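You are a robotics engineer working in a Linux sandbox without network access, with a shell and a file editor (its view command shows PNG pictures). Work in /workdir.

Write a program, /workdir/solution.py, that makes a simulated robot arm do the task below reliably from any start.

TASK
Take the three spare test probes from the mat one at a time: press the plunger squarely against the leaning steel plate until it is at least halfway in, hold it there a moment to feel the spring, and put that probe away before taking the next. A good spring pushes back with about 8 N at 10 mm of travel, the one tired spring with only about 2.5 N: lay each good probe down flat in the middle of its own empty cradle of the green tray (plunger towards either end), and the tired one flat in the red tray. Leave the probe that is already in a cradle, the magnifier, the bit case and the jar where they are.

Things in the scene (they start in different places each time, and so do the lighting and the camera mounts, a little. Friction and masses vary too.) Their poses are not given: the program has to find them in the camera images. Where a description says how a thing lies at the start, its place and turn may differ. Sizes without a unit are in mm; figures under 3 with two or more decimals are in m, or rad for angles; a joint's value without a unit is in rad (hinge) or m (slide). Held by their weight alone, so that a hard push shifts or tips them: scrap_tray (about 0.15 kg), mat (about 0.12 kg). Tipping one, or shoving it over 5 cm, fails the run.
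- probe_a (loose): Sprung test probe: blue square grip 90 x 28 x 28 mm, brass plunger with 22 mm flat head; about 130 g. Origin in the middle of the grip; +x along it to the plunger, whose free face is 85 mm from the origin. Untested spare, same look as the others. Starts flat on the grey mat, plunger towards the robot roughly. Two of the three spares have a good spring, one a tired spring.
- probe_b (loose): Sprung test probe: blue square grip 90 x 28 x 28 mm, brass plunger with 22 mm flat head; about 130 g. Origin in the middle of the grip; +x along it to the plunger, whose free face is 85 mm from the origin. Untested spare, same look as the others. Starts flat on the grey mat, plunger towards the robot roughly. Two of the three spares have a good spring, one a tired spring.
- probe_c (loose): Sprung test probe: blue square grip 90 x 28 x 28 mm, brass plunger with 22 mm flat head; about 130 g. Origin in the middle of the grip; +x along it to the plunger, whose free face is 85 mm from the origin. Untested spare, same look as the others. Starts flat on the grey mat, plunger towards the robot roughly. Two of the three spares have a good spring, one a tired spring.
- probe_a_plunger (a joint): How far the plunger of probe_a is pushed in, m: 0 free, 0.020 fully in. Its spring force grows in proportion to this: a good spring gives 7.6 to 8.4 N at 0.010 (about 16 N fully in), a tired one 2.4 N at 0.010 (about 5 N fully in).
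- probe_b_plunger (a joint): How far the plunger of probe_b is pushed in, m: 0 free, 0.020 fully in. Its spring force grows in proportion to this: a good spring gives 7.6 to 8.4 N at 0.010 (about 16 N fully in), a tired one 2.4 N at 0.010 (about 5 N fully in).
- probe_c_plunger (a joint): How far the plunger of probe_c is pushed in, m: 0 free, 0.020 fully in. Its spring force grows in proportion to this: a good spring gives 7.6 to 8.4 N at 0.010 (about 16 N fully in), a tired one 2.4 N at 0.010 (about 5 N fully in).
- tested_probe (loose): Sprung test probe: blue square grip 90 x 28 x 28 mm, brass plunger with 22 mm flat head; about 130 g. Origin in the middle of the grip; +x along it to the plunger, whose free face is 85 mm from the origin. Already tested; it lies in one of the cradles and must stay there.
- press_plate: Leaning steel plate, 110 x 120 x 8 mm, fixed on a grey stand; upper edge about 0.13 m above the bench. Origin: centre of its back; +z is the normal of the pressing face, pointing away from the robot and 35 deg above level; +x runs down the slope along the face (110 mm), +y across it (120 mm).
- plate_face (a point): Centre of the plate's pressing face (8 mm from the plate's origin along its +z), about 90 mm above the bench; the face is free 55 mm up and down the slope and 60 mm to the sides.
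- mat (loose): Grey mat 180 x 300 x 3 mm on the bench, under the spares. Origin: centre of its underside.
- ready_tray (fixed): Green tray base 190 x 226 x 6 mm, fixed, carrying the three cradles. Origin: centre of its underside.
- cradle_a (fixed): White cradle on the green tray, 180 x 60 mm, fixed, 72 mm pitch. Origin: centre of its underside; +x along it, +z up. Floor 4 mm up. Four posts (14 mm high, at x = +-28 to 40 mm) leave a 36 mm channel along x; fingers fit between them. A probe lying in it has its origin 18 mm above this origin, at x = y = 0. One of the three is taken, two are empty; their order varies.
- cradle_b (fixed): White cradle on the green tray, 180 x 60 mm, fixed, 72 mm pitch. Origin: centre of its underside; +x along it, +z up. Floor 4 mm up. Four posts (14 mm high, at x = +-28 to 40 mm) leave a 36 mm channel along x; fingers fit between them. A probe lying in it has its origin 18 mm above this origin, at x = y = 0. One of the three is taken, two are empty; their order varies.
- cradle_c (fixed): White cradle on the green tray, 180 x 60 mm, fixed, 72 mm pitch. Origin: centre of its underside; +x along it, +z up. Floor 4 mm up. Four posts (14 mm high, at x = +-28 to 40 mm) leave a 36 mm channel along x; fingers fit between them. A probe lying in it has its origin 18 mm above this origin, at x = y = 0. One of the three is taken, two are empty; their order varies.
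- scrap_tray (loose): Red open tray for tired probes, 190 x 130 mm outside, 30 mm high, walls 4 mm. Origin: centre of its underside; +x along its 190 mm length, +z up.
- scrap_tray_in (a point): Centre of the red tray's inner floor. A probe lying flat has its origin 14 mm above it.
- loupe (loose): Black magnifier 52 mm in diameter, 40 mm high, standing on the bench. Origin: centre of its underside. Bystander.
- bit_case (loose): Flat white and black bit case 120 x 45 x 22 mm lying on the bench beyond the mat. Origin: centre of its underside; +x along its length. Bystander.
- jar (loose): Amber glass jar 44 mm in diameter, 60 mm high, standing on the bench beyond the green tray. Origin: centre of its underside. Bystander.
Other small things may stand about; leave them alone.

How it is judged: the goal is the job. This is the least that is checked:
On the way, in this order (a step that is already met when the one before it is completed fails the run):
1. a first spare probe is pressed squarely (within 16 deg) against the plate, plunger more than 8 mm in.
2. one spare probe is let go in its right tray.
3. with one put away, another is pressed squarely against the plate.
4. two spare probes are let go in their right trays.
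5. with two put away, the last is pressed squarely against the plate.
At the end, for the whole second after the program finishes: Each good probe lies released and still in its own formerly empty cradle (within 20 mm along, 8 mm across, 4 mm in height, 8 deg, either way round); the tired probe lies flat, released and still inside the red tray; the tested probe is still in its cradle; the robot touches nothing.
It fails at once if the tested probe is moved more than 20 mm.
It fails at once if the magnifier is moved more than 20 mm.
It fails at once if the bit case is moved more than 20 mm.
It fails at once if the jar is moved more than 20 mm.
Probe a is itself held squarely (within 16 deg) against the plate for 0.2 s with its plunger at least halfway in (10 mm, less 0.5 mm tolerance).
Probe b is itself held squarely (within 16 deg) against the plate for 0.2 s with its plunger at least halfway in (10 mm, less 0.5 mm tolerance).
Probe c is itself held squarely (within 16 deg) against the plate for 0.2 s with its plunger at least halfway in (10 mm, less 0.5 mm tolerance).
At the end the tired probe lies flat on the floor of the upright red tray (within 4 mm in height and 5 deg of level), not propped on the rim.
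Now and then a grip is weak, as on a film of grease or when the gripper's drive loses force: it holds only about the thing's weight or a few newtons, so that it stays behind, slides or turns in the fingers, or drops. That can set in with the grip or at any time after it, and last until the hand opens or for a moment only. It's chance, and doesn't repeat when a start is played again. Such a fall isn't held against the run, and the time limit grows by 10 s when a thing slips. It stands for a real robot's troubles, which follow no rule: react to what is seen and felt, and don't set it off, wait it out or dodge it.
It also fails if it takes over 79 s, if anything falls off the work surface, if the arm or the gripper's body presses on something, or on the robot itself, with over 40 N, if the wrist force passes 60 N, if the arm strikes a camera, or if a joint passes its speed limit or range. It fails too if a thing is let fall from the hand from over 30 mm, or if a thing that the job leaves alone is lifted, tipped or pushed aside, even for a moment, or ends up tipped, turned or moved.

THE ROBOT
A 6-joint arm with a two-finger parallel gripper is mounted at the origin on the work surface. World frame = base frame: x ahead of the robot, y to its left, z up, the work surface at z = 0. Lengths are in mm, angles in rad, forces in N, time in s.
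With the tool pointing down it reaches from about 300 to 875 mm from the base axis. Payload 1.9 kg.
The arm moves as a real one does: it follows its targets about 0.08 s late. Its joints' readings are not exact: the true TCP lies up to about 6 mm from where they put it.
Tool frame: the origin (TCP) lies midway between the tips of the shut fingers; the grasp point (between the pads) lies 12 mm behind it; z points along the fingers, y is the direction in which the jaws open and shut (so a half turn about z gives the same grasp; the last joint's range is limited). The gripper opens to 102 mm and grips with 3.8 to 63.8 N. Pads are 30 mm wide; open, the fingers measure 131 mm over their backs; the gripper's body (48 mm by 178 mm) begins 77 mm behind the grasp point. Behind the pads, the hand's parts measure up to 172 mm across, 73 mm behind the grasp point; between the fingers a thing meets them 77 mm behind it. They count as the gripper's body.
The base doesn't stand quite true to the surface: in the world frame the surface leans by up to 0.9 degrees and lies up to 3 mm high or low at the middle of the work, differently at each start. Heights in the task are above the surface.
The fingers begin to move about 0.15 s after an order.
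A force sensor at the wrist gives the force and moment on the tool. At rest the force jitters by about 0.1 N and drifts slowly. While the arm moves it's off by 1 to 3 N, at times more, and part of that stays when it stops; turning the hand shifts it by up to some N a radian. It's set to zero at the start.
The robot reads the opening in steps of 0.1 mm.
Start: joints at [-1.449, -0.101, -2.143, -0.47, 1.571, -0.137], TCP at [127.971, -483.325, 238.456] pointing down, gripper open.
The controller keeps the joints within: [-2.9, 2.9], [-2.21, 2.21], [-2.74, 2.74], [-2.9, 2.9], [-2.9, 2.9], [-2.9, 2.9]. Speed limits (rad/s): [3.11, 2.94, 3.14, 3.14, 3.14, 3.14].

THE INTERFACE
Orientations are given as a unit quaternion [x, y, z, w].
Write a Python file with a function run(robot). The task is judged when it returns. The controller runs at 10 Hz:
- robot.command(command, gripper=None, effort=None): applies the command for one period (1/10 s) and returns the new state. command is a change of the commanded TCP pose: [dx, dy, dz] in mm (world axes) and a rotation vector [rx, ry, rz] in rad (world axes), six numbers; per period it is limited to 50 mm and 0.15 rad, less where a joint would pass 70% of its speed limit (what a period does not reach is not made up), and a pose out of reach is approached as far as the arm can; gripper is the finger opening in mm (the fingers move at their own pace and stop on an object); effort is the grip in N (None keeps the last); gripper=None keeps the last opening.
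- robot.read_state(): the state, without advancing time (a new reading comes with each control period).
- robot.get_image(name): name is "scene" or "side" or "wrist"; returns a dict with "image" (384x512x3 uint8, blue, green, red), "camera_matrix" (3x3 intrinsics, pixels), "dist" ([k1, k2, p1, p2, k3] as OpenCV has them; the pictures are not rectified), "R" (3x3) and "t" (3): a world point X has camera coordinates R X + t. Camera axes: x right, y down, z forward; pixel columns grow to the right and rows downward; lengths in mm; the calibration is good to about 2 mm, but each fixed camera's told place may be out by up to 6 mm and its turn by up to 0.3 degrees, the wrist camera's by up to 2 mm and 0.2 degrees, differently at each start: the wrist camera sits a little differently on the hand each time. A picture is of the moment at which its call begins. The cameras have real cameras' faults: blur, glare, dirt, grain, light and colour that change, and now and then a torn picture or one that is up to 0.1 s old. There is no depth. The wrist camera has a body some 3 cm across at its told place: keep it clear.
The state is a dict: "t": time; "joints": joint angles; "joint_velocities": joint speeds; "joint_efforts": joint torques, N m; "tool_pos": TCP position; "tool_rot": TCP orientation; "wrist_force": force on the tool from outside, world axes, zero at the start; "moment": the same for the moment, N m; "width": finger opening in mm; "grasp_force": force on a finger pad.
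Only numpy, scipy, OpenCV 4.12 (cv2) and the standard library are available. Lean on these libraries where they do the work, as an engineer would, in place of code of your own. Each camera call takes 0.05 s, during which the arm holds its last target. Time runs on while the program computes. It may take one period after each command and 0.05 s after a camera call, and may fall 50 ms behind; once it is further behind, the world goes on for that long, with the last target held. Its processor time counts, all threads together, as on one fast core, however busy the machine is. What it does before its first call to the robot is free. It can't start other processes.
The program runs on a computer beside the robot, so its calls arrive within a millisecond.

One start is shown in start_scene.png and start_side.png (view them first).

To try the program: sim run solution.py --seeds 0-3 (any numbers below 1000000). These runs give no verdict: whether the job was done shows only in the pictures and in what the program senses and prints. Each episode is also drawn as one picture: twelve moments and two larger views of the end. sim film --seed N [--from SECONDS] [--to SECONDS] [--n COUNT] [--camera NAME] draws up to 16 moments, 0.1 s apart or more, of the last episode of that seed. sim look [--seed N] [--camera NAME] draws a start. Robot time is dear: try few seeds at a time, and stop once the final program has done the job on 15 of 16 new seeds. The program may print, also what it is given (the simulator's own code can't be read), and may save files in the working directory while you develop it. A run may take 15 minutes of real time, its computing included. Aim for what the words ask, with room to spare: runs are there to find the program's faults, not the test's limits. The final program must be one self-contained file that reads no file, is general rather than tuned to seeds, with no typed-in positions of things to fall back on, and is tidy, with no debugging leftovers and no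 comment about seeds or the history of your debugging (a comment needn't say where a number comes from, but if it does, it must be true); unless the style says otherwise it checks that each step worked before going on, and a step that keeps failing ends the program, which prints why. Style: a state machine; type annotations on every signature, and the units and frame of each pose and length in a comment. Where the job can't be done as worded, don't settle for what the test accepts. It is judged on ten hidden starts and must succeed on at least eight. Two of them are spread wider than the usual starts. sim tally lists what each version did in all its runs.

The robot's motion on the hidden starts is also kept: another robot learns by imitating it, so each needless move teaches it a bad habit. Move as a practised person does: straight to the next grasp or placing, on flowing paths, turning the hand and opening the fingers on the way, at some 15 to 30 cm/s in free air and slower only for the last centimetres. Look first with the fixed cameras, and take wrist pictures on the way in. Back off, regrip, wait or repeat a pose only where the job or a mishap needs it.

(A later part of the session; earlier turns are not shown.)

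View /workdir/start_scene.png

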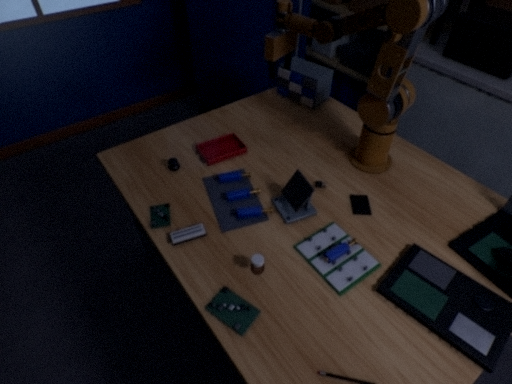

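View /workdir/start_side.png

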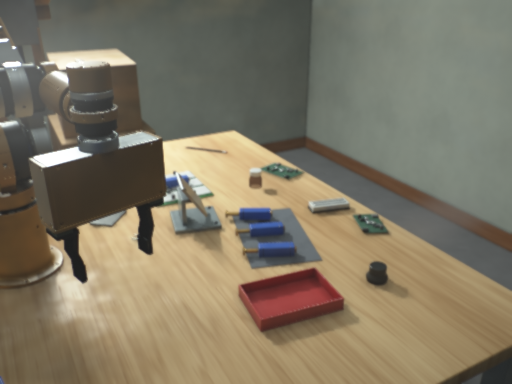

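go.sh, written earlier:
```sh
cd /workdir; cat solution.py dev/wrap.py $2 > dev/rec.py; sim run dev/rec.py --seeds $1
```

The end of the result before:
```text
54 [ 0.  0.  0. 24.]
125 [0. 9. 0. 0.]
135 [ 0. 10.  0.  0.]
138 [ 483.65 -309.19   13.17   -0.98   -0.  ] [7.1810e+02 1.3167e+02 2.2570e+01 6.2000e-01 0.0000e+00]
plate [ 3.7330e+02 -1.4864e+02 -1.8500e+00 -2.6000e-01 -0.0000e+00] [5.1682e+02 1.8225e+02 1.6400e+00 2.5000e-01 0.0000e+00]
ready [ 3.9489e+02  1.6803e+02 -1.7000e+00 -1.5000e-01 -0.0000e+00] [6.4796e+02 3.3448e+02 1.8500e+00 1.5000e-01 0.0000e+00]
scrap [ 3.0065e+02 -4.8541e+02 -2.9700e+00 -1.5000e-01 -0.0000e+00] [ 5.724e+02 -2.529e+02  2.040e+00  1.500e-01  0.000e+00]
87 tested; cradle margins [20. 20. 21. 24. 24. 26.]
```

```bash
cd /workdir; export OMP_NUM_THREADS=1; python3 - <<'E'
import pickle,numpy as np
b=pickle.load(open('data/ref.pkl','rb'))
print(sorted((round(p[3],2),k) for k in b for p in b[k]['probes'])[:5])
print(sorted((int(np.linalg.norm(b[k]['plate'][:2]-b[k]['scrap'][:2])),k) for k in b)[:5])
print(sorted((int(np.linalg.norm(b[k]['plate'][:2]-b[k]['ready'][:2])),k) for k in b)[:5])
print(sorted((int(min(np.linalg.norm(b[k]['plate'][:2]-p[:2]) for p in b[k]['probes'])),k) for k in b)[:5])
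E
bash dev/go.sh 304,413,428,432,433,527 ; ls -t data/r*.pkl | head -7; cat dev/harvest.py | head -50
```

```text
[(np.float64(-0.98), 123), (np.float64(-0.78), 99), (np.float64(-0.75), 123), (np.float64(-0.71), 40), (np.float64(-0.68), 137)]
[(216, 78), (220, 118), (223, 22), (225, 122), (230, 39)]
[(218, 20), (219, 18), (219, 65), (219, 102), (219, 110)]
[(144, 65), (149, 89), (154, 20), (154, 59), (154, 81)]
seed 304: ran (37.43 s, 0.33 s of it while the program computed)
  peaks (forces smoothed over 0.04 s; joint_speed as a share of its limit): {'wrist_N': 16.66, 'joint_speed': 0.38}
  printed:
    8.5 s: 3.6 N at 15.0 mm, a tired spring
    19.7 s: 11.7 N at 14.4 mm, a good spring
    31.6 s: 11.0 N at 14.0 mm, a good spring
    36.1 s: all three probes are tested and put away
    log 35
seed 413: ran (37.03 s, 0.33 s of it while the program computed)
  peaks (forces smoothed over 0.04 s; joint_speed as a share of its limit): {'wrist_N': 16.22, 'joint_speed': 0.44}
  printed:
    9.3 s: 3.7 N at 15.0 mm, a tired spring
    21.5 s: 11.2 N at 14.2 mm, a good spring
    31.3 s: 11.7 N at 14.3 mm, a good spring
    35.7 s: all three probes are tested and put away
    log 37
seed 428: ran (37.26 s, 0.31 s of it while the program computed)
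  peaks (forces smoothed over 0.04 s; joint_speed as a share of its limit): {'wrist_N': 16.7, 'joint_speed': 0.45}
  printed:
    9.0 s: 11.2 N at 14.3 mm, a good spring
    20.1 s: 11.5 N at 14.1 mm, a good spring
    30.6 s: 4.0 N at 16.0 mm, a tired spring
    36.0 s: all three probes are tested and put away
    log 34
seed 432: ran (34.24 s, 0.29 s of it while the program computed)
  peaks (forces smoothed over 0.04 s; joint_speed as a share of its limit): {'wrist_N': 15.29, 'joint_speed': 0.44}
  printed:
    8.9 s: 10.9 N at 13.9 mm, a good spring
    18.3 s: 3.6 N at 14.6 mm, a tired spring
    28.8 s: 11.5 N at 14.2 mm, a good spring
    32.9 s: all three probes are tested and put away
    log 36
seed 433: ran (36.22 s, 0.47 s of it while the program computed)
  peaks (forces smoothed over 0.04 s; joint_speed as a share of its limit): {'wrist_N': 35.06, 'joint_speed': 0.41}
  printed:
    8.8 s: 11.7 N at 14.4 mm, a good spring
    19.5 s: 11.2 N at 14.1 mm, a good spring
    29.6 s: 3.3 N at 14.3 mm, a tired spring
    34.9 s: all three probes are tested and put away
    log 38
seed 527: ran (36.28 s, 0.28 s of it while the program computed)
  peaks (forces smoothed over 0.04 s; joint_speed as a share of its limit): {'wrist_N': 16.09, 'joint_speed': 0.5}
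  printed:
    9.6 s: 11.6 N at 14.3 mm, a good spring
    19.7 s: 11.0 N at 13.9 mm, a good spring
    29.7 s: 3.6 N at 15.0 mm, a tired spring
    35.0 s: all three probes are tested and put away
    log 39
seed 304 drawn, picture: /workdir/pics/film_188_304.png
seed 413 drawn, picture: /workdir/pics/film_188_413.png
seed 428 drawn, picture: /workdir/pics/film_188_428.png
seed 432 drawn, picture: /workdir/pics/film_188_432.png
seed 433 drawn, picture: /workdir/pics/film_188_433.png
seed 527 drawn, picture: /workdir/pics/film_188_527.png
6 run
data/r39.pkl
data/r38.pkl
data/r37.pkl
data/r36.pkl
data/r35.pkl
data/r34.pkl
data/ref.pkl
"""Replay logs with the version that made them; keep every fit problem and placing height."""
import sys,pickle,importlib,io,contextlib; sys.path[:0]=['.','dev']
import numpy as np
S=importlib.import_module(sys.argv[1])
for k in sys.argv[2:]:
    log=pickle.load(open(f'data/r{k}.pkl','rb'));out=[]
    class R:
        i=0;t=0
        def nx(s,k):
            e=log[s.i];s.i+=1;assert e[0]==k;return e
        def read_state(s): return s.nx('s')[1]
        def get_image(s,n): return s.nx('i')[2]
        def command(s,c,gripper=None,effort=None): x=s.nx('c')[1];s.t=x['t'];return x
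    r=R();fe=S.fit_edges;j=S.Job(r);N={id(S.PROBE):'PROBE',id(S.PLATE):'PLATE',id(S.READY):'READY',id(S.SCRAP):'SCRAP'}
    def f2(v,t):
        f,sh=fe(v,t)
        if v.doubt<2 and (sh or v.doubt==0): out.append(dict(t=r.t,v=(v.image.astype('f2'),v.matrix,v.rot,v.shift,v.doubt,v.clear),name=N[id(t.shape)],pose=t.pose.copy(),fit=f.pose,share=sh,first=j.mark is None))
        return f,sh
    S.fit_edges=f2;sf=j.arm.set_fingers
    def s2(o):
        if o==S.RELEASE_OPENING: print(k,'place',j.spare.good,'early %.1f'%(j.arm.pose[2]-5.5-j.spare.thing.pose[2]),'tray z %.1f'%(j.ready if j.spare.good else j.scrap).pose[2],'home z %.1f'%j.spare.home[2],'peak %.0f'%(np.ptp([f[2] for f in j.arm.forces])))
        sf(o)
    j.arm.set_fingers=s2
    try: j.run()
    except Exception as e: print(k,'diverged',r.t,repr(e))
    S.fit_edges=fe;pickle.dump(out,open(f'data/h{k}.pkl','wb'))
```

```bash
cd /workdir; export OMP_NUM_THREADS=1; cat > dev/acc.py <<'E'
import sys,pickle,importlib; sys.path[:0]=['.','dev']
import numpy as np
np.set_printoptions(precision=1,suppress=True,linewidth=190)
S=importlib.import_module(sys.argv[1])
for k in sys.argv[2:]:
    log=pickle.load(open(f'data/r{k}.pkl','rb'))
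    class R:
        i=0;t=0
        def nx(s,k):
            e=log[s.i];s.i+=1;assert e[0]==k;return e
        def read_state(s): return s.nx('s')[1]
        def get_image(s,n): return s.nx('i')[2]
        def command(s,c,gripper=None,effort=None): x=s.nx('c')[1];s.t=x['t'];return x
    r=R();j=S.Job(r);sf=j.arm.set_fingers;st={}
    print('== log',k,'scene p85',np.percentile([e for e in log if e[0]=='i'][1][2]['image'],85))
    reg=j.register
    def r2():
        print('  probe err',*[(s.thing.pose-s.home)[:4]*[1,1,1,57] for s in j.spares]);reg();st.update(ready=j.ready.pose.copy(),scrap=j.scrap.pose.copy())
    j.register=r2
    fs=j.feel_spring
    def f2(n):
        p=j.plate.pose.copy();x=fs(n);print('  touch %.1f'%((p-j.plate.pose)[:3]@n/.6));return x
    j.feel_spring=f2
    def s2(o):
        if o==S.RELEASE_OPENING:
            n='ready' if j.spare.good else 'scrap'
            print('  place',n,(getattr(j,n).pose-st[n])[:4]*[1,1,1,57],'sighted',j.sighted,'early %.1f'%(j.arm.pose[2]-5.5-j.spare.thing.pose[2]),np.array([f[2] for f in j.arm.forces]))
        sf(o)
    j.arm.set_fingers=s2
    S.print=lambda *a:None
    try: j.run()
    except Exception as e: print(k,'diverged',r.t,repr(e))
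    F=[(round(e[1]['t'],1),int(np.linalg.norm(e[1]['wrist_force']))) for e in log if e[0]=='c' and np.linalg.norm(e[1]['wrist_force'])>17];print('  big',F)
E
python3 dev/acc.py solution 34 35 36 37 38 39; python3 dev/ends.py pics/film_188_*.png
```

View /workdir/pics/ends.png

```text
== log 34 scene p85 12.0
  probe err [ 0.8 -2.9 -2.9  0.4] [-0.2  3.4 -5.9 -1.6] [ 1.2  4.7 -3.5  3.4]
  touch 4.0
  place ready [-0.6 -2.7  0.4 -0.3] sighted True early -0.4 [-1.5 -1.1 -1.6 -1.3 12.   8.8]
  touch 2.5
  place ready [ 0.1 -2.7  0.6 -0.3] sighted True early -0.2 [-1.5 -1.4 -1.5 -1.4 15.4 10.8]
  touch 1.3
  place scrap [-2.1 -1.  -4.8 -0.8] sighted True early -0.1 [-1.4 -2.  -1.8 -1.7  7.1  1.5]
  big []
== log 35 scene p85 40.0
  probe err [-0.8  5.9 -7.  -1. ] [ 1.5  6.7 -5.3 -0.9] [ 0.6  6.4 -6.9  5.4]
  touch -0.8
  place scrap [-6.4  2.1 -0.8 -0.5] sighted True early 1.7 [-1.4 -1.8 -1.7 -1.7  5.3  1.8]
  touch 0.3
  place ready [-2.1  1.3  5.7 -0.7] sighted True early 2.5 [-2.  -1.7 -1.6 -1.6 14.2 11.3]
  touch 1.5
  place ready [-0.3  1.2  7.5 -0.9] sighted True early -1.3 [-1.6 -1.4 -1.8 -1.7  5.6  5.3]
  big []
== log 36 scene p85 63.0
  probe err [-3.1 12.8  1.9 -3. ] [-6.4 -7.5 -5.9 -0.6] [-7.4 -9.6 -3.5 -1.3]
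  touch -1.2
  place ready [0. 0. 0. 0.] sighted False early 5.7 [-0.9 -1.3 -1.2 -1.3  3.3  6.9]
  touch 0.5
  place scrap [-1.9  4.3 -5.5 -0.2] sighted True early 6.6 [-1.6 -1.2 -1.  -1.2 10.   4.2]
  touch -2.5
  place ready [0. 0. 0. 0.] sighted False early 2.3 [-1.2 -1.  -1.1 -1.  13.7 11.6]
  big []
== log 37 scene p85 94.0
  probe err [ 0.   3.8 -0.4 -2.4] [ 3.2  4.6 -1.8 -0.2] [ 4.9  8.4 -3.3 -0.7]
  touch -1.5
  place scrap [-4.   1.3 -3.1 -0.6] sighted True early 2.4 [-1.1 -1.1 -1.2 -1.4 12.9  5.4]
  touch 1.0
  place ready [-9.3 -0.   1.6 -0.7] sighted True early 3.7 [-1.3 -1.1 -0.9 -0.8 16.6 12.9]
  touch 2.0
  place ready [-8.1 -0.9  2.7 -0.8] sighted True early -2.4 [-1.  -1.2 -1.3 -1.4  7.4 10.5]
  big [(24.4, 17)]
== log 38 scene p85 23.0
  probe err [ 1.5  4.8 -4.1  0.1] [ 1.8  3.2 -5.3  1.6] [-1.   2.8 -3.5  0.4]
  touch 4.2
  place ready [-7.2 -6.8 -4.  -0.6] sighted True early 0.7 [-0.6 -0.6 -0.5 -0.5 30.8 22.1]
  touch 4.2
  place ready [-7.6 -6.5 -5.3 -0.7] sighted True early 2.9 [-1.1 -1.2 -0.7 -0.7 29.1 18.8]
  touch 1.0
  place scrap [ 1.6  2.5  0.2 -0.2] sighted True early 1.3 [-0.3 -0.1 -0.3 -0.7  5.6  1.6]
  big [(11.9, 33), (12.0, 23), (22.4, 30), (22.5, 20)]
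== log 39 scene p85 87.0
  probe err [ 0.8 -2.2 -1.3 -4.3] [ 1.5 -2.  -0.  -1.6] [ 1.8 -2.5 -1.1 -0.9]
  touch 1.2
  place ready [ 1.8  1.8  4.6 -0.4] sighted True early 2.1 [-1.2 -0.7 -0.3 -0.7 15.3 13.2]
  touch 3.3
  place ready [ 2.3  1.6  5.8 -0.5] sighted True early -0.9 [-0.6 -0.5 -0.7 -0.8  3.5  8.7]
  touch -0.2
  place scrap [-4.4  0.4 -4.1 -0.4] sighted True early 3.0 [-1.1 -1.3 -1.4 -0.8 13.6  3.6]
  big []
```

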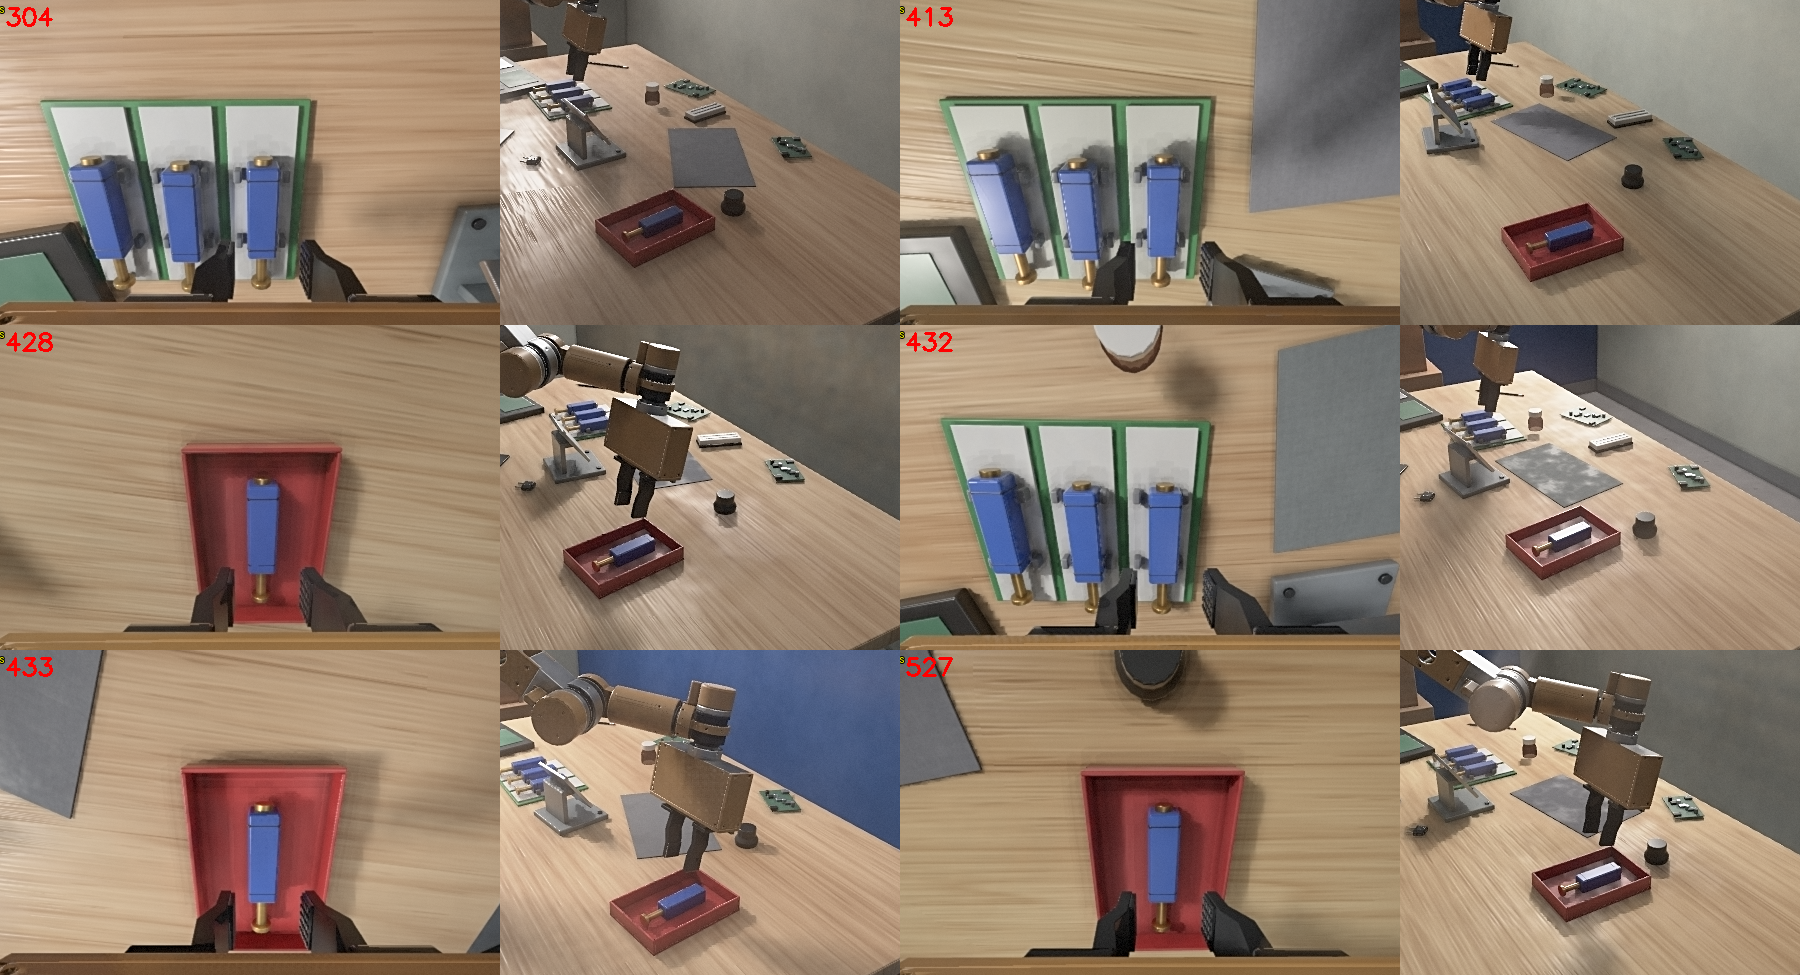

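```bash
cd /workdir; export OMP_NUM_THREADS=1; python3 dev/harvest.py solution 34 35 36 37 38 39 >/dev/null; python3 - <<'E'
import pickle,numpy as np,cv2,solution as S,glob
np.set_printoptions(precision=1,suppress=True,linewidth=190)
for f in sorted(glob.glob('data/h*.pkl'),key=lambda s:int(s[6:-4])):
    H=pickle.load(open(f,'rb'));print(f,[int(h['share']*100) for h in H if h['name']=='READY'],[int(h['share']*100) for h in H if h['name']=='SCRAP'])
H=[h for h in pickle.load(open('data/h36.pkl','rb')) if h['name']=='READY'];ims=[]
for h in H[:8]:
    v=S.View(h['v'][0].astype('f4'),*h['v'][1:]);im=np.clip(v.image*200,0,255).astype('u1');print(h['t'],h['share'],(h['fit']-h['pose'])*[1,1,1,57,57])
    for p,c in((h['pose'],(0,0,255)),(h['fit'],(255,0,0))):
        i,n=S.edge_samples(v,S.READY,p)
        for q in v.project(S.to_world(p,S.READY.points[i])).round().astype(int): cv2.circle(im,tuple(map(int,q)),1,c,-1)
    ims.append(im)
while len(ims)%4: ims.append(ims[0]*0)
cv2.imwrite('pics/t.png',np.vstack([np.hstack(ims[i:i+4]) for i in range(0,len(ims),4)]))
E
```

View /workdir/pics/t.png

```text
data/h1.pkl [70, 72, 87, 68, 71, 85] [100, 97, 100, 73]
data/h2.pkl [86, 97, 96, 90, 79, 95, 91] [100, 77, 100]
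data/h3.pkl [64, 82, 88, 86, 55, 68, 79] [87, 92, 90]
data/h4.pkl [62, 56, 80, 90, 62, 66, 73] [96, 100, 100, 90]
data/h5.pkl [75, 97, 94, 71, 97, 90] [95, 97, 94]
data/h6.pkl [71, 95, 91, 87, 70, 83, 77] [96, 89, 87]
data/h7.pkl [83, 88, 92, 83, 83, 80, 80] [94, 91, 94]
data/h8.pkl [] [100, 100, 94, 90]
data/h9.pkl [74, 78, 86, 85, 94, 74, 73, 88, 92] [100, 97, 88, 97]
data/h10.pkl [] []
data/h11.pkl [] [96, 89, 94]
data/h12.pkl [82, 78, 92, 84, 78, 82] [97, 91, 97]
data/h13.pkl [] []
data/h14.pkl [92, 79, 82, 96, 91, 92, 78, 79, 86] [100, 96, 97]
data/h15.pkl [77, 75, 91, 94, 72, 71, 70, 86] [100, 100, 100, 95]
data/h16.pkl [91, 96, 99, 99, 85, 93, 98] [90, 91, 90, 92]
data/h17.pkl [80, 97, 98, 98, 72, 86, 84] [86, 90, 70]
data/h18.pkl [86, 98, 100, 94, 76, 100, 98, 94] [96, 96, 82]
data/h19.pkl [83, 73, 92, 91, 86, 87, 85] [90, 93, 94]
data/h20.pkl [90, 98, 72, 98, 99, 90, 88, 80, 90] [100, 100, 100, 94, 95]
data/h21.pkl [95, 98, 100, 95, 87, 93, 93, 97] [96, 94, 94]
data/h26.pkl [74, 86, 91, 97, 99, 74, 80, 89, 94] [100, 100]
data/h27.pkl [87, 94, 96, 89, 86, 94, 94, 94, 97] [90, 91, 93, 95]
data/h28.pkl [95, 93, 91, 84, 78, 81, 75, 79, 76] [92, 93, 90]
data/h29.pkl [100, 100, 100, 100, 86, 91] [97, 94, 95]
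data/h30.pkl [86, 95, 89, 91, 84, 80, 89] [83, 96, 84]
data/h31.pkl [69, 84, 95, 97, 96, 76, 69, 95, 93, 94] [100, 97, 95]
data/h34.pkl [85, 93, 98, 100, 80, 93, 95, 96] [100, 100, 97]
data/h35.pkl [66, 55, 85, 92, 97, 67, 45, 71, 81] [85, 89, 90]
data/h36.pkl [18, 28, 44, 48, 39, 36, 42] [100, 75, 80]
data/h37.pkl [70, 88, 100, 93, 66, 93, 89] [100, 100, 94, 95]
data/h38.pkl [78, 94, 95, 49, 77, 96, 90, 94] [90, 93, 95]
data/h39.pkl [75, 97, 100, 97, 82, 100, 93] [100, 100, 100, 95]
9.4917 0.1827956989247312 [ 4.3  3.9  3.9 -0.6 -0. ]
10.0417 0.28205128205128205 [ 2.1  2.6  3.4 -1.2 -0. ]
10.4917 0.4444444444444444 [ 2.2  3.   0.9 -0.8 -0. ]
10.7417 0.4852941176470588 [ 2.1  2.8  0.9 -0.7 -0. ]
29.3917 0.3945945945945946 [ 3.9  2.5  4.7 -1.  -0. ]
30.1417 0.3619631901840491 [ 1.8  2.3  2.9 -1.5 -0. ]
30.3917 0.4266666666666667 [ 2.   2.8  1.4 -1.4 -0. ]
```

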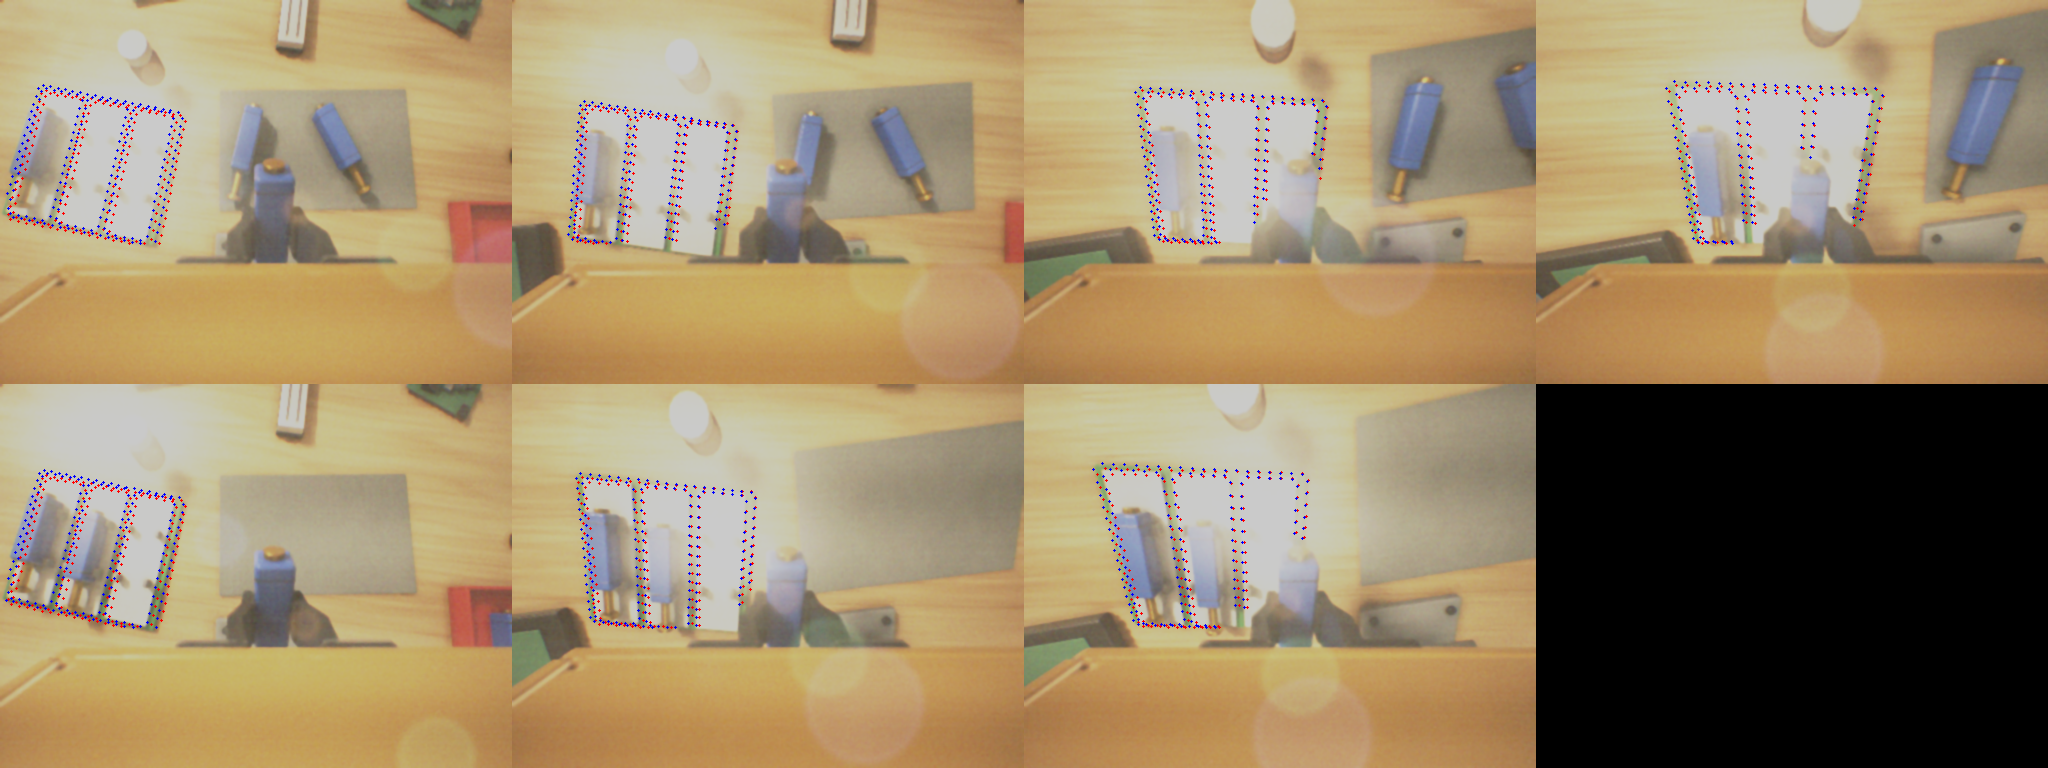

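```bash
cd /workdir; export OMP_NUM_THREADS=1; python3 - <<'E'
import pickle,numpy as np,cv2,solution as S,glob
np.set_printoptions(precision=1,suppress=True,linewidth=190)
def mask(v,k,lv):
    top=v.image.max()
    blown=cv2.erode((v.image.min(-1)>lv*top).astype('u1'),np.ones((k,k)))
    return S.View(v.image,v.matrix,v.rot,v.shift,v.doubt,v.clear*(1-blown))
H=[h for n in (36,35,38) for h in pickle.load(open(f'data/h{n}.pkl','rb')) if h['name']=='READY']
for k,lv in((1,2),(13,.96),(7,.96),(13,.9),(7,.9)):
    print(k,lv,[int(100*S.fit_edges(mask(S.View(h['v'][0].astype('f4'),*h['v'][1:]),k,lv),S.Thing(S.READY,h['pose'],S.spread(6,4,.04)))[1]) for h in H])
rng=np.random.default_rng(0);out=[]
for f in glob.glob('data/h*.pkl'):
    for h in pickle.load(open(f,'rb')):
        if h['name']!='READY': continue
        v=S.View(h['v'][0].astype('f4'),*h['v'][1:])
        ref,s0=S.fit_edges(v,S.Thing(S.READY,h['fit'],S.spread(6,4,.04)))
        for _ in range(3):
            p=ref.pose+rng.normal(0,1,5)*[9,9,4,.02,0]
            t,s=S.fit_edges(v,S.Thing(S.READY,p,S.spread(6,4,.04)))
            out.append((s,abs((t.pose-ref.pose)[1]),abs((t.pose-ref.pose)[0]),abs((p-ref.pose)[1])))
o=np.array(out)
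for lo,hi in((0,.2),(.2,.3),(.3,.4),(.4,.5),(.5,.6),(.6,.7),(.7,1.1)):
    m=o[(o[:,0]>=lo)&(o[:,0]<hi)]
    if len(m): print(lo,hi,len(m),'across after',np.percentile(m[:,1],[50,90,100]),'before',np.percentile(m[:,3],[50,90,100]),'along',np.percentile(m[:,2],[50,90,100]))
E
```

```text
1 2 [17, 27, 44, 49, 39, 35, 42, 66, 55, 82, 92, 98, 69, 43, 71, 83, 79, 94, 95, 44, 77, 96, 88, 94]
13 0.96 [18, 27, 44, 49, 39, 35, 42, 66, 56, 82, 92, 98, 69, 44, 71, 83, 79, 94, 95, 44, 77, 96, 88, 94]
7 0.96 [17, 27, 44, 49, 39, 35, 42, 67, 58, 82, 92, 98, 69, 44, 71, 83, 79, 94, 95, 44, 77, 96, 88, 94]
13 0.9 [20, 29, 44, 54, 41, 35, 43, 67, 62, 82, 92, 98, 69, 46, 71, 83, 79, 94, 95, 44, 77, 96, 88, 94]
7 0.9 [20, 29, 44, 56, 42, 36, 45, 72, 63, 82, 92, 98, 67, 48, 71, 83, 79, 94, 95, 44, 77, 97, 88, 94]
0 0.2 3 across after [1.1 4.1 4.9] before [7.2 7.6 7.7] along [ 6.5 19.  22.1]
0.2 0.3 11 across after [ 4.5 23.2 31.9] before [17.4 22.4 25.9] along [ 2.   4.1 18.7]
0.3 0.4 13 across after [ 1.2 27.1 35.3] before [16.4 22.8 25.6] along [ 0.4  3.4 16.8]
0.4 0.5 24 across after [ 0.7  8.8 19.5] before [ 5.  14.9 18.2] along [ 0.8 22.4 26.6]
0.5 0.6 12 across after [0.8 2.1 5.5] before [ 9.5 14.7 16. ] along [10.5 26.5 31.4]
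0.6 0.7 43 across after [ 0.5  2.8 21.7] before [ 5.2 11.  18.2] along [ 1.2 19.2 28.3]
0.7 1.1 557 across after [ 0.4  1.1 10.3] before [ 6.  14.1 21.5] along [ 0.4  0.9 21.3]
```

```bash
cd /workdir; export OMP_NUM_THREADS=1; PYTHONPATH=dev python3 - <<'E'
from ed import Ed
e=Ed()
e.rep("""    if share > AGREEMENT:
        thing.pose, thing.spread = fitted.pose, fitted.spread
    return share > AGREEMENT
""","""    if share > AGREEMENT:
        thing.pose, thing.spread = fitted.pose, fitted.spread
    elif thing.shape is not PROBE and share > 0.6 * AGREEMENT:
        thing.pose = fitted.pose    # glare can wash out half a tray: follow the rest, but stay unsure
    else:
        return False
    return True
""")
e.save()
E
python3 - <<'E'
import pickle,numpy as np,glob
for n in (26,27,28,29,30,31,34,35,36,37,38,39):
    H=pickle.load(open(f'data/h{n}.pkl','rb'))
    print(n,'hand',[int(h['share']*100) for h in H if h['name']=='PROBE' and h['v'][4]==0])
    print(n,'world',[int(h['share']*100) for h in H if h['name']=='PROBE' and h['v'][4]>0])
p=[]
for k in range(138):
    d=pickle.load(open(f'data/g{k}.pkl','rb'));p.append((int(np.percentile(d['wrist'][0]['image'],70)),k))
print(sorted(p)[-10:],sorted(p)[:4])
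E
```

```text
26 hand [93, 91, 79, 81, 85, 89, 89, 83, 81, 85, 92, 92, 98, 88, 82, 86, 94, 92, 94, 92, 82, 92, 94, 100, 100, 85, 83, 83, 83, 87, 87, 81, 75, 70]
26 world [100, 98, 100, 96, 98, 48, 42, 44, 100, 100, 90, 100, 100, 88, 96, 97, 100, 95, 97, 94, 88, 57, 56, 62, 94, 79]
27 hand [97, 95, 85, 82, 88, 100, 93, 97, 97, 97, 90, 92, 86, 98, 98, 94, 96, 100, 100, 100, 100, 96, 100, 98, 100, 89, 85, 95, 93, 97, 97, 97, 97, 100, 67, 76, 94]
27 world [100, 100, 100, 100, 100, 100, 100, 96, 95, 100, 98, 83, 97, 100, 92, 98, 100, 95, 97, 92, 95, 98, 91, 98, 89, 89]
28 hand [89, 89, 79, 71, 91, 95, 95, 95, 84, 86, 83, 91, 92, 82, 74, 88, 88, 94, 86, 86, 88, 94, 92, 87, 86, 74, 85, 91, 85, 86, 86, 88, 88, 80, 95, 88]
28 world [98, 100, 92, 93, 89, 100, 86, 96, 98, 86, 98, 98, 91, 93, 90, 100, 100, 97, 94, 88]
29 hand [85, 87, 72, 64, 81, 81, 81, 73, 68, 89, 72, 73, 93, 96, 92, 78, 82, 82, 82, 72, 80, 90, 96, 92, 95, 100, 95, 83, 81, 77, 81, 75, 86, 96, 89, 83]
29 world [100, 91, 100, 53, 59, 54, 90, 96, 91, 83, 94, 78, 100, 91, 90, 98, 84, 90, 93, 94, 97, 79, 88]
30 hand [71, 82, 75, 67, 91, 85, 79, 89, 89, 70, 45, 72, 84, 76, 66, 86, 84, 80, 82, 72, 74, 78, 88, 77, 82, 80, 84, 84, 82, 80, 82, 80, 90]
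30 world [70, 81, 78, 86, 88, 84, 93, 79, 81, 87, 85, 75, 100, 96, 92, 94, 88, 84, 98, 93, 88]
31 hand [93, 96, 84, 76, 92, 94, 94, 88, 96, 94, 94, 91, 91, 90, 88, 87, 91, 89, 79, 81, 81, 78, 90, 97, 98, 92, 86, 94, 92, 94, 90, 90, 76, 70, 82]
31 world [96, 97, 93, 93, 91, 98, 86, 100, 98, 96, 94, 89, 96, 92, 98, 93, 93, 82, 95, 94, 92, 88]
34 hand [89, 87, 82, 87, 91, 95, 97, 95, 80, 88, 91, 93, 98, 84, 90, 94, 94, 96, 96, 90, 90, 60, 80, 98, 94, 88, 94, 90, 98, 98, 92, 92, 98, 100, 100]
34 world [98, 87, 100, 82, 95, 95, 100, 100, 82, 100, 94, 83, 96, 94, 95, 94, 95, 80, 100, 95, 92, 94]
35 hand [85, 85, 89, 97, 93, 97, 97, 95, 97, 97, 97, 87, 88, 86, 82, 98, 98, 98, 94, 94, 96, 64, 70, 98, 98, 96, 93, 89, 96, 94, 91, 94, 96, 83]
35 world [100, 100, 96, 63, 54, 66, 88, 90, 67, 72, 69, 75, 91, 87, 68, 68, 68, 69, 68, 67, 78, 80, 76, 78, 87, 91, 82]
36 hand [80, 67, 80, 72, 76, 72, 68, 76, 61, 48, 54, 76, 72, 78, 86, 82, 86, 76, 78, 82, 76, 77, 85, 81, 81, 81, 75, 87, 81, 64, 57]
36 world [61, 60, 65, 66, 64, 66, 85, 78, 78, 83, 87, 67, 65, 65, 90, 91, 54, 52, 54, 92, 75, 86, 100, 94, 98, 91, 94, 73, 72, 97, 72]
37 hand [81, 88, 90, 88, 94, 89, 93, 96, 87, 90, 91, 92, 85, 87, 90, 92, 89, 87, 91, 91, 90, 78, 86, 92, 98, 86, 92, 91, 91, 93, 94, 86, 90]
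37 world [97, 100, 100, 100, 96, 78, 98, 87, 95, 94, 80, 92, 94, 90, 81, 87, 81, 82, 90, 95, 94, 86]
38 hand [89, 85, 72, 80, 88, 93, 95, 91, 87, 96, 91, 71, 68, 92, 96, 86, 90, 94, 94, 94, 94, 92, 88, 85, 80, 100, 92, 94, 86, 96, 96, 88, 87, 92, 96, 100]
38 world [100, 100, 100, 75, 100, 95, 100, 100, 100, 100, 87, 90, 98, 94, 76, 96, 98, 89, 92, 78, 100, 98, 94, 98]
39 hand [93, 94, 84, 84, 78, 82, 86, 86, 86, 92, 86, 92, 88, 98, 96, 92, 86, 90, 86, 88, 86, 94, 98, 94, 94, 90, 94, 96, 94, 92, 96, 96, 86]
39 world [90, 88, 97, 98, 98, 100, 97, 97, 91, 48, 71, 76, 95, 82, 100, 96, 94, 100, 85, 97, 78, 98, 97, 90, 94]
[(196, 18), (196, 42), (197, 40), (199, 62), (203, 69), (208, 46), (218, 0), (220, 74), (236, 96), (245, 32)] [(87, 72), (90, 130), (94, 57), (95, 110)]
```

```bash
cd /workdir; export OMP_NUM_THREADS=1; cat > dev/hv.py <<'E'
import sys;sys.path.insert(0,'.')
import pickle,numpy as np,cv2,solution as S
np.set_printoptions(precision=1,suppress=True,linewidth=190)
ims={}
for a in sys.argv[1:]:
  n,t0,t1=map(float,a.split(':'))
  for h in pickle.load(open(f'data/h{int(n)}.pkl','rb')):
    if h['name']!='PROBE' or h['v'][4]==0 or not t0<h['t']<t1: continue
    v=S.View(h['v'][0].astype('f4'),*h['v'][1:]);im=ims.setdefault((n,h['t']),np.clip(v.image*200,0,255).astype('u1'));print(n,h['t'],'%.2f'%h['share'],h['pose'][:3],h['fit'][:4]*[1,1,1,57])
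    for p,c in((h['pose'],(0,0,255)),(h['fit'],(0,255,0))):
        i,_=S.edge_samples(v,S.PROBE,p)
        for q in v.project(S.to_world(p,S.PROBE.points[i])).round().astype(int): im[q[1],q[0]]=c
    cv2.putText(im,'%d %.1f'%(n,h['t']),(5,20),0,.6,(0,0,255),2)
ims=[i[:280] for i in ims.values()]
while len(ims)%4: ims.append(ims[0]*0)
cv2.imwrite('pics/t.png',np.vstack([np.hstack(ims[i:i+4]) for i in range(0,len(ims),4)]))
E
python3 dev/hv.py 36:0:16 35:0:16
```

View /workdir/pics/t.png

```text
36.0 2.1917 0.62 [ 647.4 -141.5   17.1] [ 642.5 -152.6   13.1   21.8]
36.0 2.1917 0.61 [ 647.4 -141.5   17.1] [ 642.  -153.3   14.2   21.6]
36.0 2.1917 0.66 [ 642.  -153.3   14.2] [ 641.6 -153.2   13.5   21.5]
36.0 2.7417 0.67 [ 642.5 -152.6   13.1] [ 641.3 -153.1   12.6   21.4]
36.0 2.7417 0.64 [ 642.5 -152.6   13.1] [ 640.9 -153.2   12.5   21.1]
36.0 2.7417 0.67 [ 640.9 -153.2   12.5] [ 640.8 -152.9   11.9   21.1]
36.0 2.7417 0.85 [638.  -64.5  16.5] [631.6 -73.1  12.3  34. ]
36.0 3.2917 0.79 [ 641.3 -153.1   12.6] [ 639.2 -152.    14.6   21. ]
36.0 3.2917 0.79 [615.7  62.7  16.9] [613.   76.5  18.3  -7.7]
36.0 3.2917 0.84 [631.6 -73.1  12.3] [631.7 -71.6   9.8  33.9]
36.0 3.5417 0.88 [ 639.2 -152.    14.6] [ 639.5 -151.8   14.9   21. ]
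36.0 3.5417 0.68 [613.   76.5  18.3] [612.6  75.6  18.8  -7.8]
36.0 3.5417 0.66 [613.   76.5  18.3] [612.6  75.3  18.8  -7.9]
36.0 3.5417 0.66 [612.6  75.3  18.8] [612.6  74.9  19.2  -7.9]
36.0 3.5417 0.91 [631.7 -71.6   9.8] [631.6 -72.1  10.3  33.8]
36.0 3.7917 0.92 [ 639.5 -151.8   14.9] [ 640.  -151.1   13.5   21.1]
36.0 3.7917 0.55 [612.6  75.6  18.8] [613.8  74.9  17.   -7.9]
36.0 3.7917 0.52 [612.6  75.6  18.8] [613.9  74.2  17.3  -8.1]
36.0 3.7917 0.55 [613.9  74.2  17.3] [613.7  75.4  15.7  -8.1]
36.0 3.7917 0.92 [631.6 -72.1  10.3] [631.6 -72.   10.6  33.8]
36.0 11.9417 0.75 [547.  277.8  20.1] [546.3 277.5  18.1  -4.3]
36.0 12.5417 0.87 [612.6  75.6  18.8] [610.   66.7  21.1  -7.4]
36.0 13.1917 1.00 [610.   66.7  21.1] [607.8  59.7  15.7  -6.8]
36.0 13.1917 0.94 [631.6 -72.   10.6] [627.5 -71.5  11.6  33.7]
36.0 13.4417 0.99 [607.8  59.7  15.7] [608.1  59.2  14.5  -6.7]
36.0 13.4417 0.92 [627.5 -71.5  11.6] [627.7 -71.7  10.9  33.7]
35.0 1.675 1.00 [ 620.8 -259.1   16.8] [ 619.5 -259.3   14.   -30.2]
35.0 2.225 1.00 [ 619.5 -259.3   14. ] [ 619.2 -257.8   12.8  -30.4]
35.0 2.225 0.96 [ 667.6 -179.6   17.1] [ 667.1 -177.1   14.3  -24.2]
35.0 2.975 0.64 [ 619.2 -257.8   12.8] [ 620.6 -253.6   11.1  -30.4]
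35.0 2.975 0.54 [ 619.2 -257.8   12.8] [ 620.6 -253.4   11.3  -28.2]
35.0 2.975 0.67 [ 620.6 -253.4   11.3] [ 620.9 -252.3    9.5  -29.2]
35.0 2.975 0.88 [714.3 -87.2  17. ] [715.2 -82.4  13.6 -40.8]
35.0 2.975 0.90 [ 667.1 -177.1   14.3] [ 668.3 -174.1   11.2  -24. ]
35.0 3.125 0.67 [ 620.6 -253.6   11.1] [ 620.  -253.2    9.8  -30.1]
35.0 3.125 0.73 [ 620.6 -253.6   11.1] [ 619.5 -253.4    8.8  -28.9]
35.0 3.125 0.70 [ 619.5 -253.4    8.8] [ 619.2 -253.     7.4  -28.9]
35.0 3.125 0.75 [715.2 -82.4  13.6] [715.8 -80.5  11.7 -40.7]
35.0 3.125 0.91 [ 668.3 -174.1   11.2] [ 668.2 -173.2   10.1  -23.8]
35.0 12.375 0.88 [ 435.1 -382.1   10.1] [ 434.1 -384.     9.5    8.9]
35.0 13.525 0.69 [ 668.2 -173.2   10.1] [ 669.3 -172.5   10.   -23.8]
35.0 13.525 0.69 [ 668.2 -173.2   10.1] [ 669.9 -172.     9.9  -23.9]
35.0 13.525 0.69 [ 669.9 -172.     9.9] [ 670.  -171.9    9.8  -23.8]
35.0 14.075 0.70 [ 669.3 -172.5   10. ] [ 667.5 -173.1   10.4  -23.4]
35.0 14.075 0.68 [ 669.3 -172.5   10. ] [ 666.9 -173.     9.9  -22.5]
35.0 14.075 0.67 [ 666.9 -173.     9.9] [ 666.8 -173.     9.8  -22.4]
35.0 14.075 0.79 [715.8 -80.5  11.7] [715.4 -79.3  11.4 -40.5]
35.0 14.325 0.80 [ 667.5 -173.1   10.4] [ 667.1 -171.6   10.   -23.2]
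35.0 14.325 0.76 [715.4 -79.3  11.4] [714.9 -79.1  11.3 -40.2]
```

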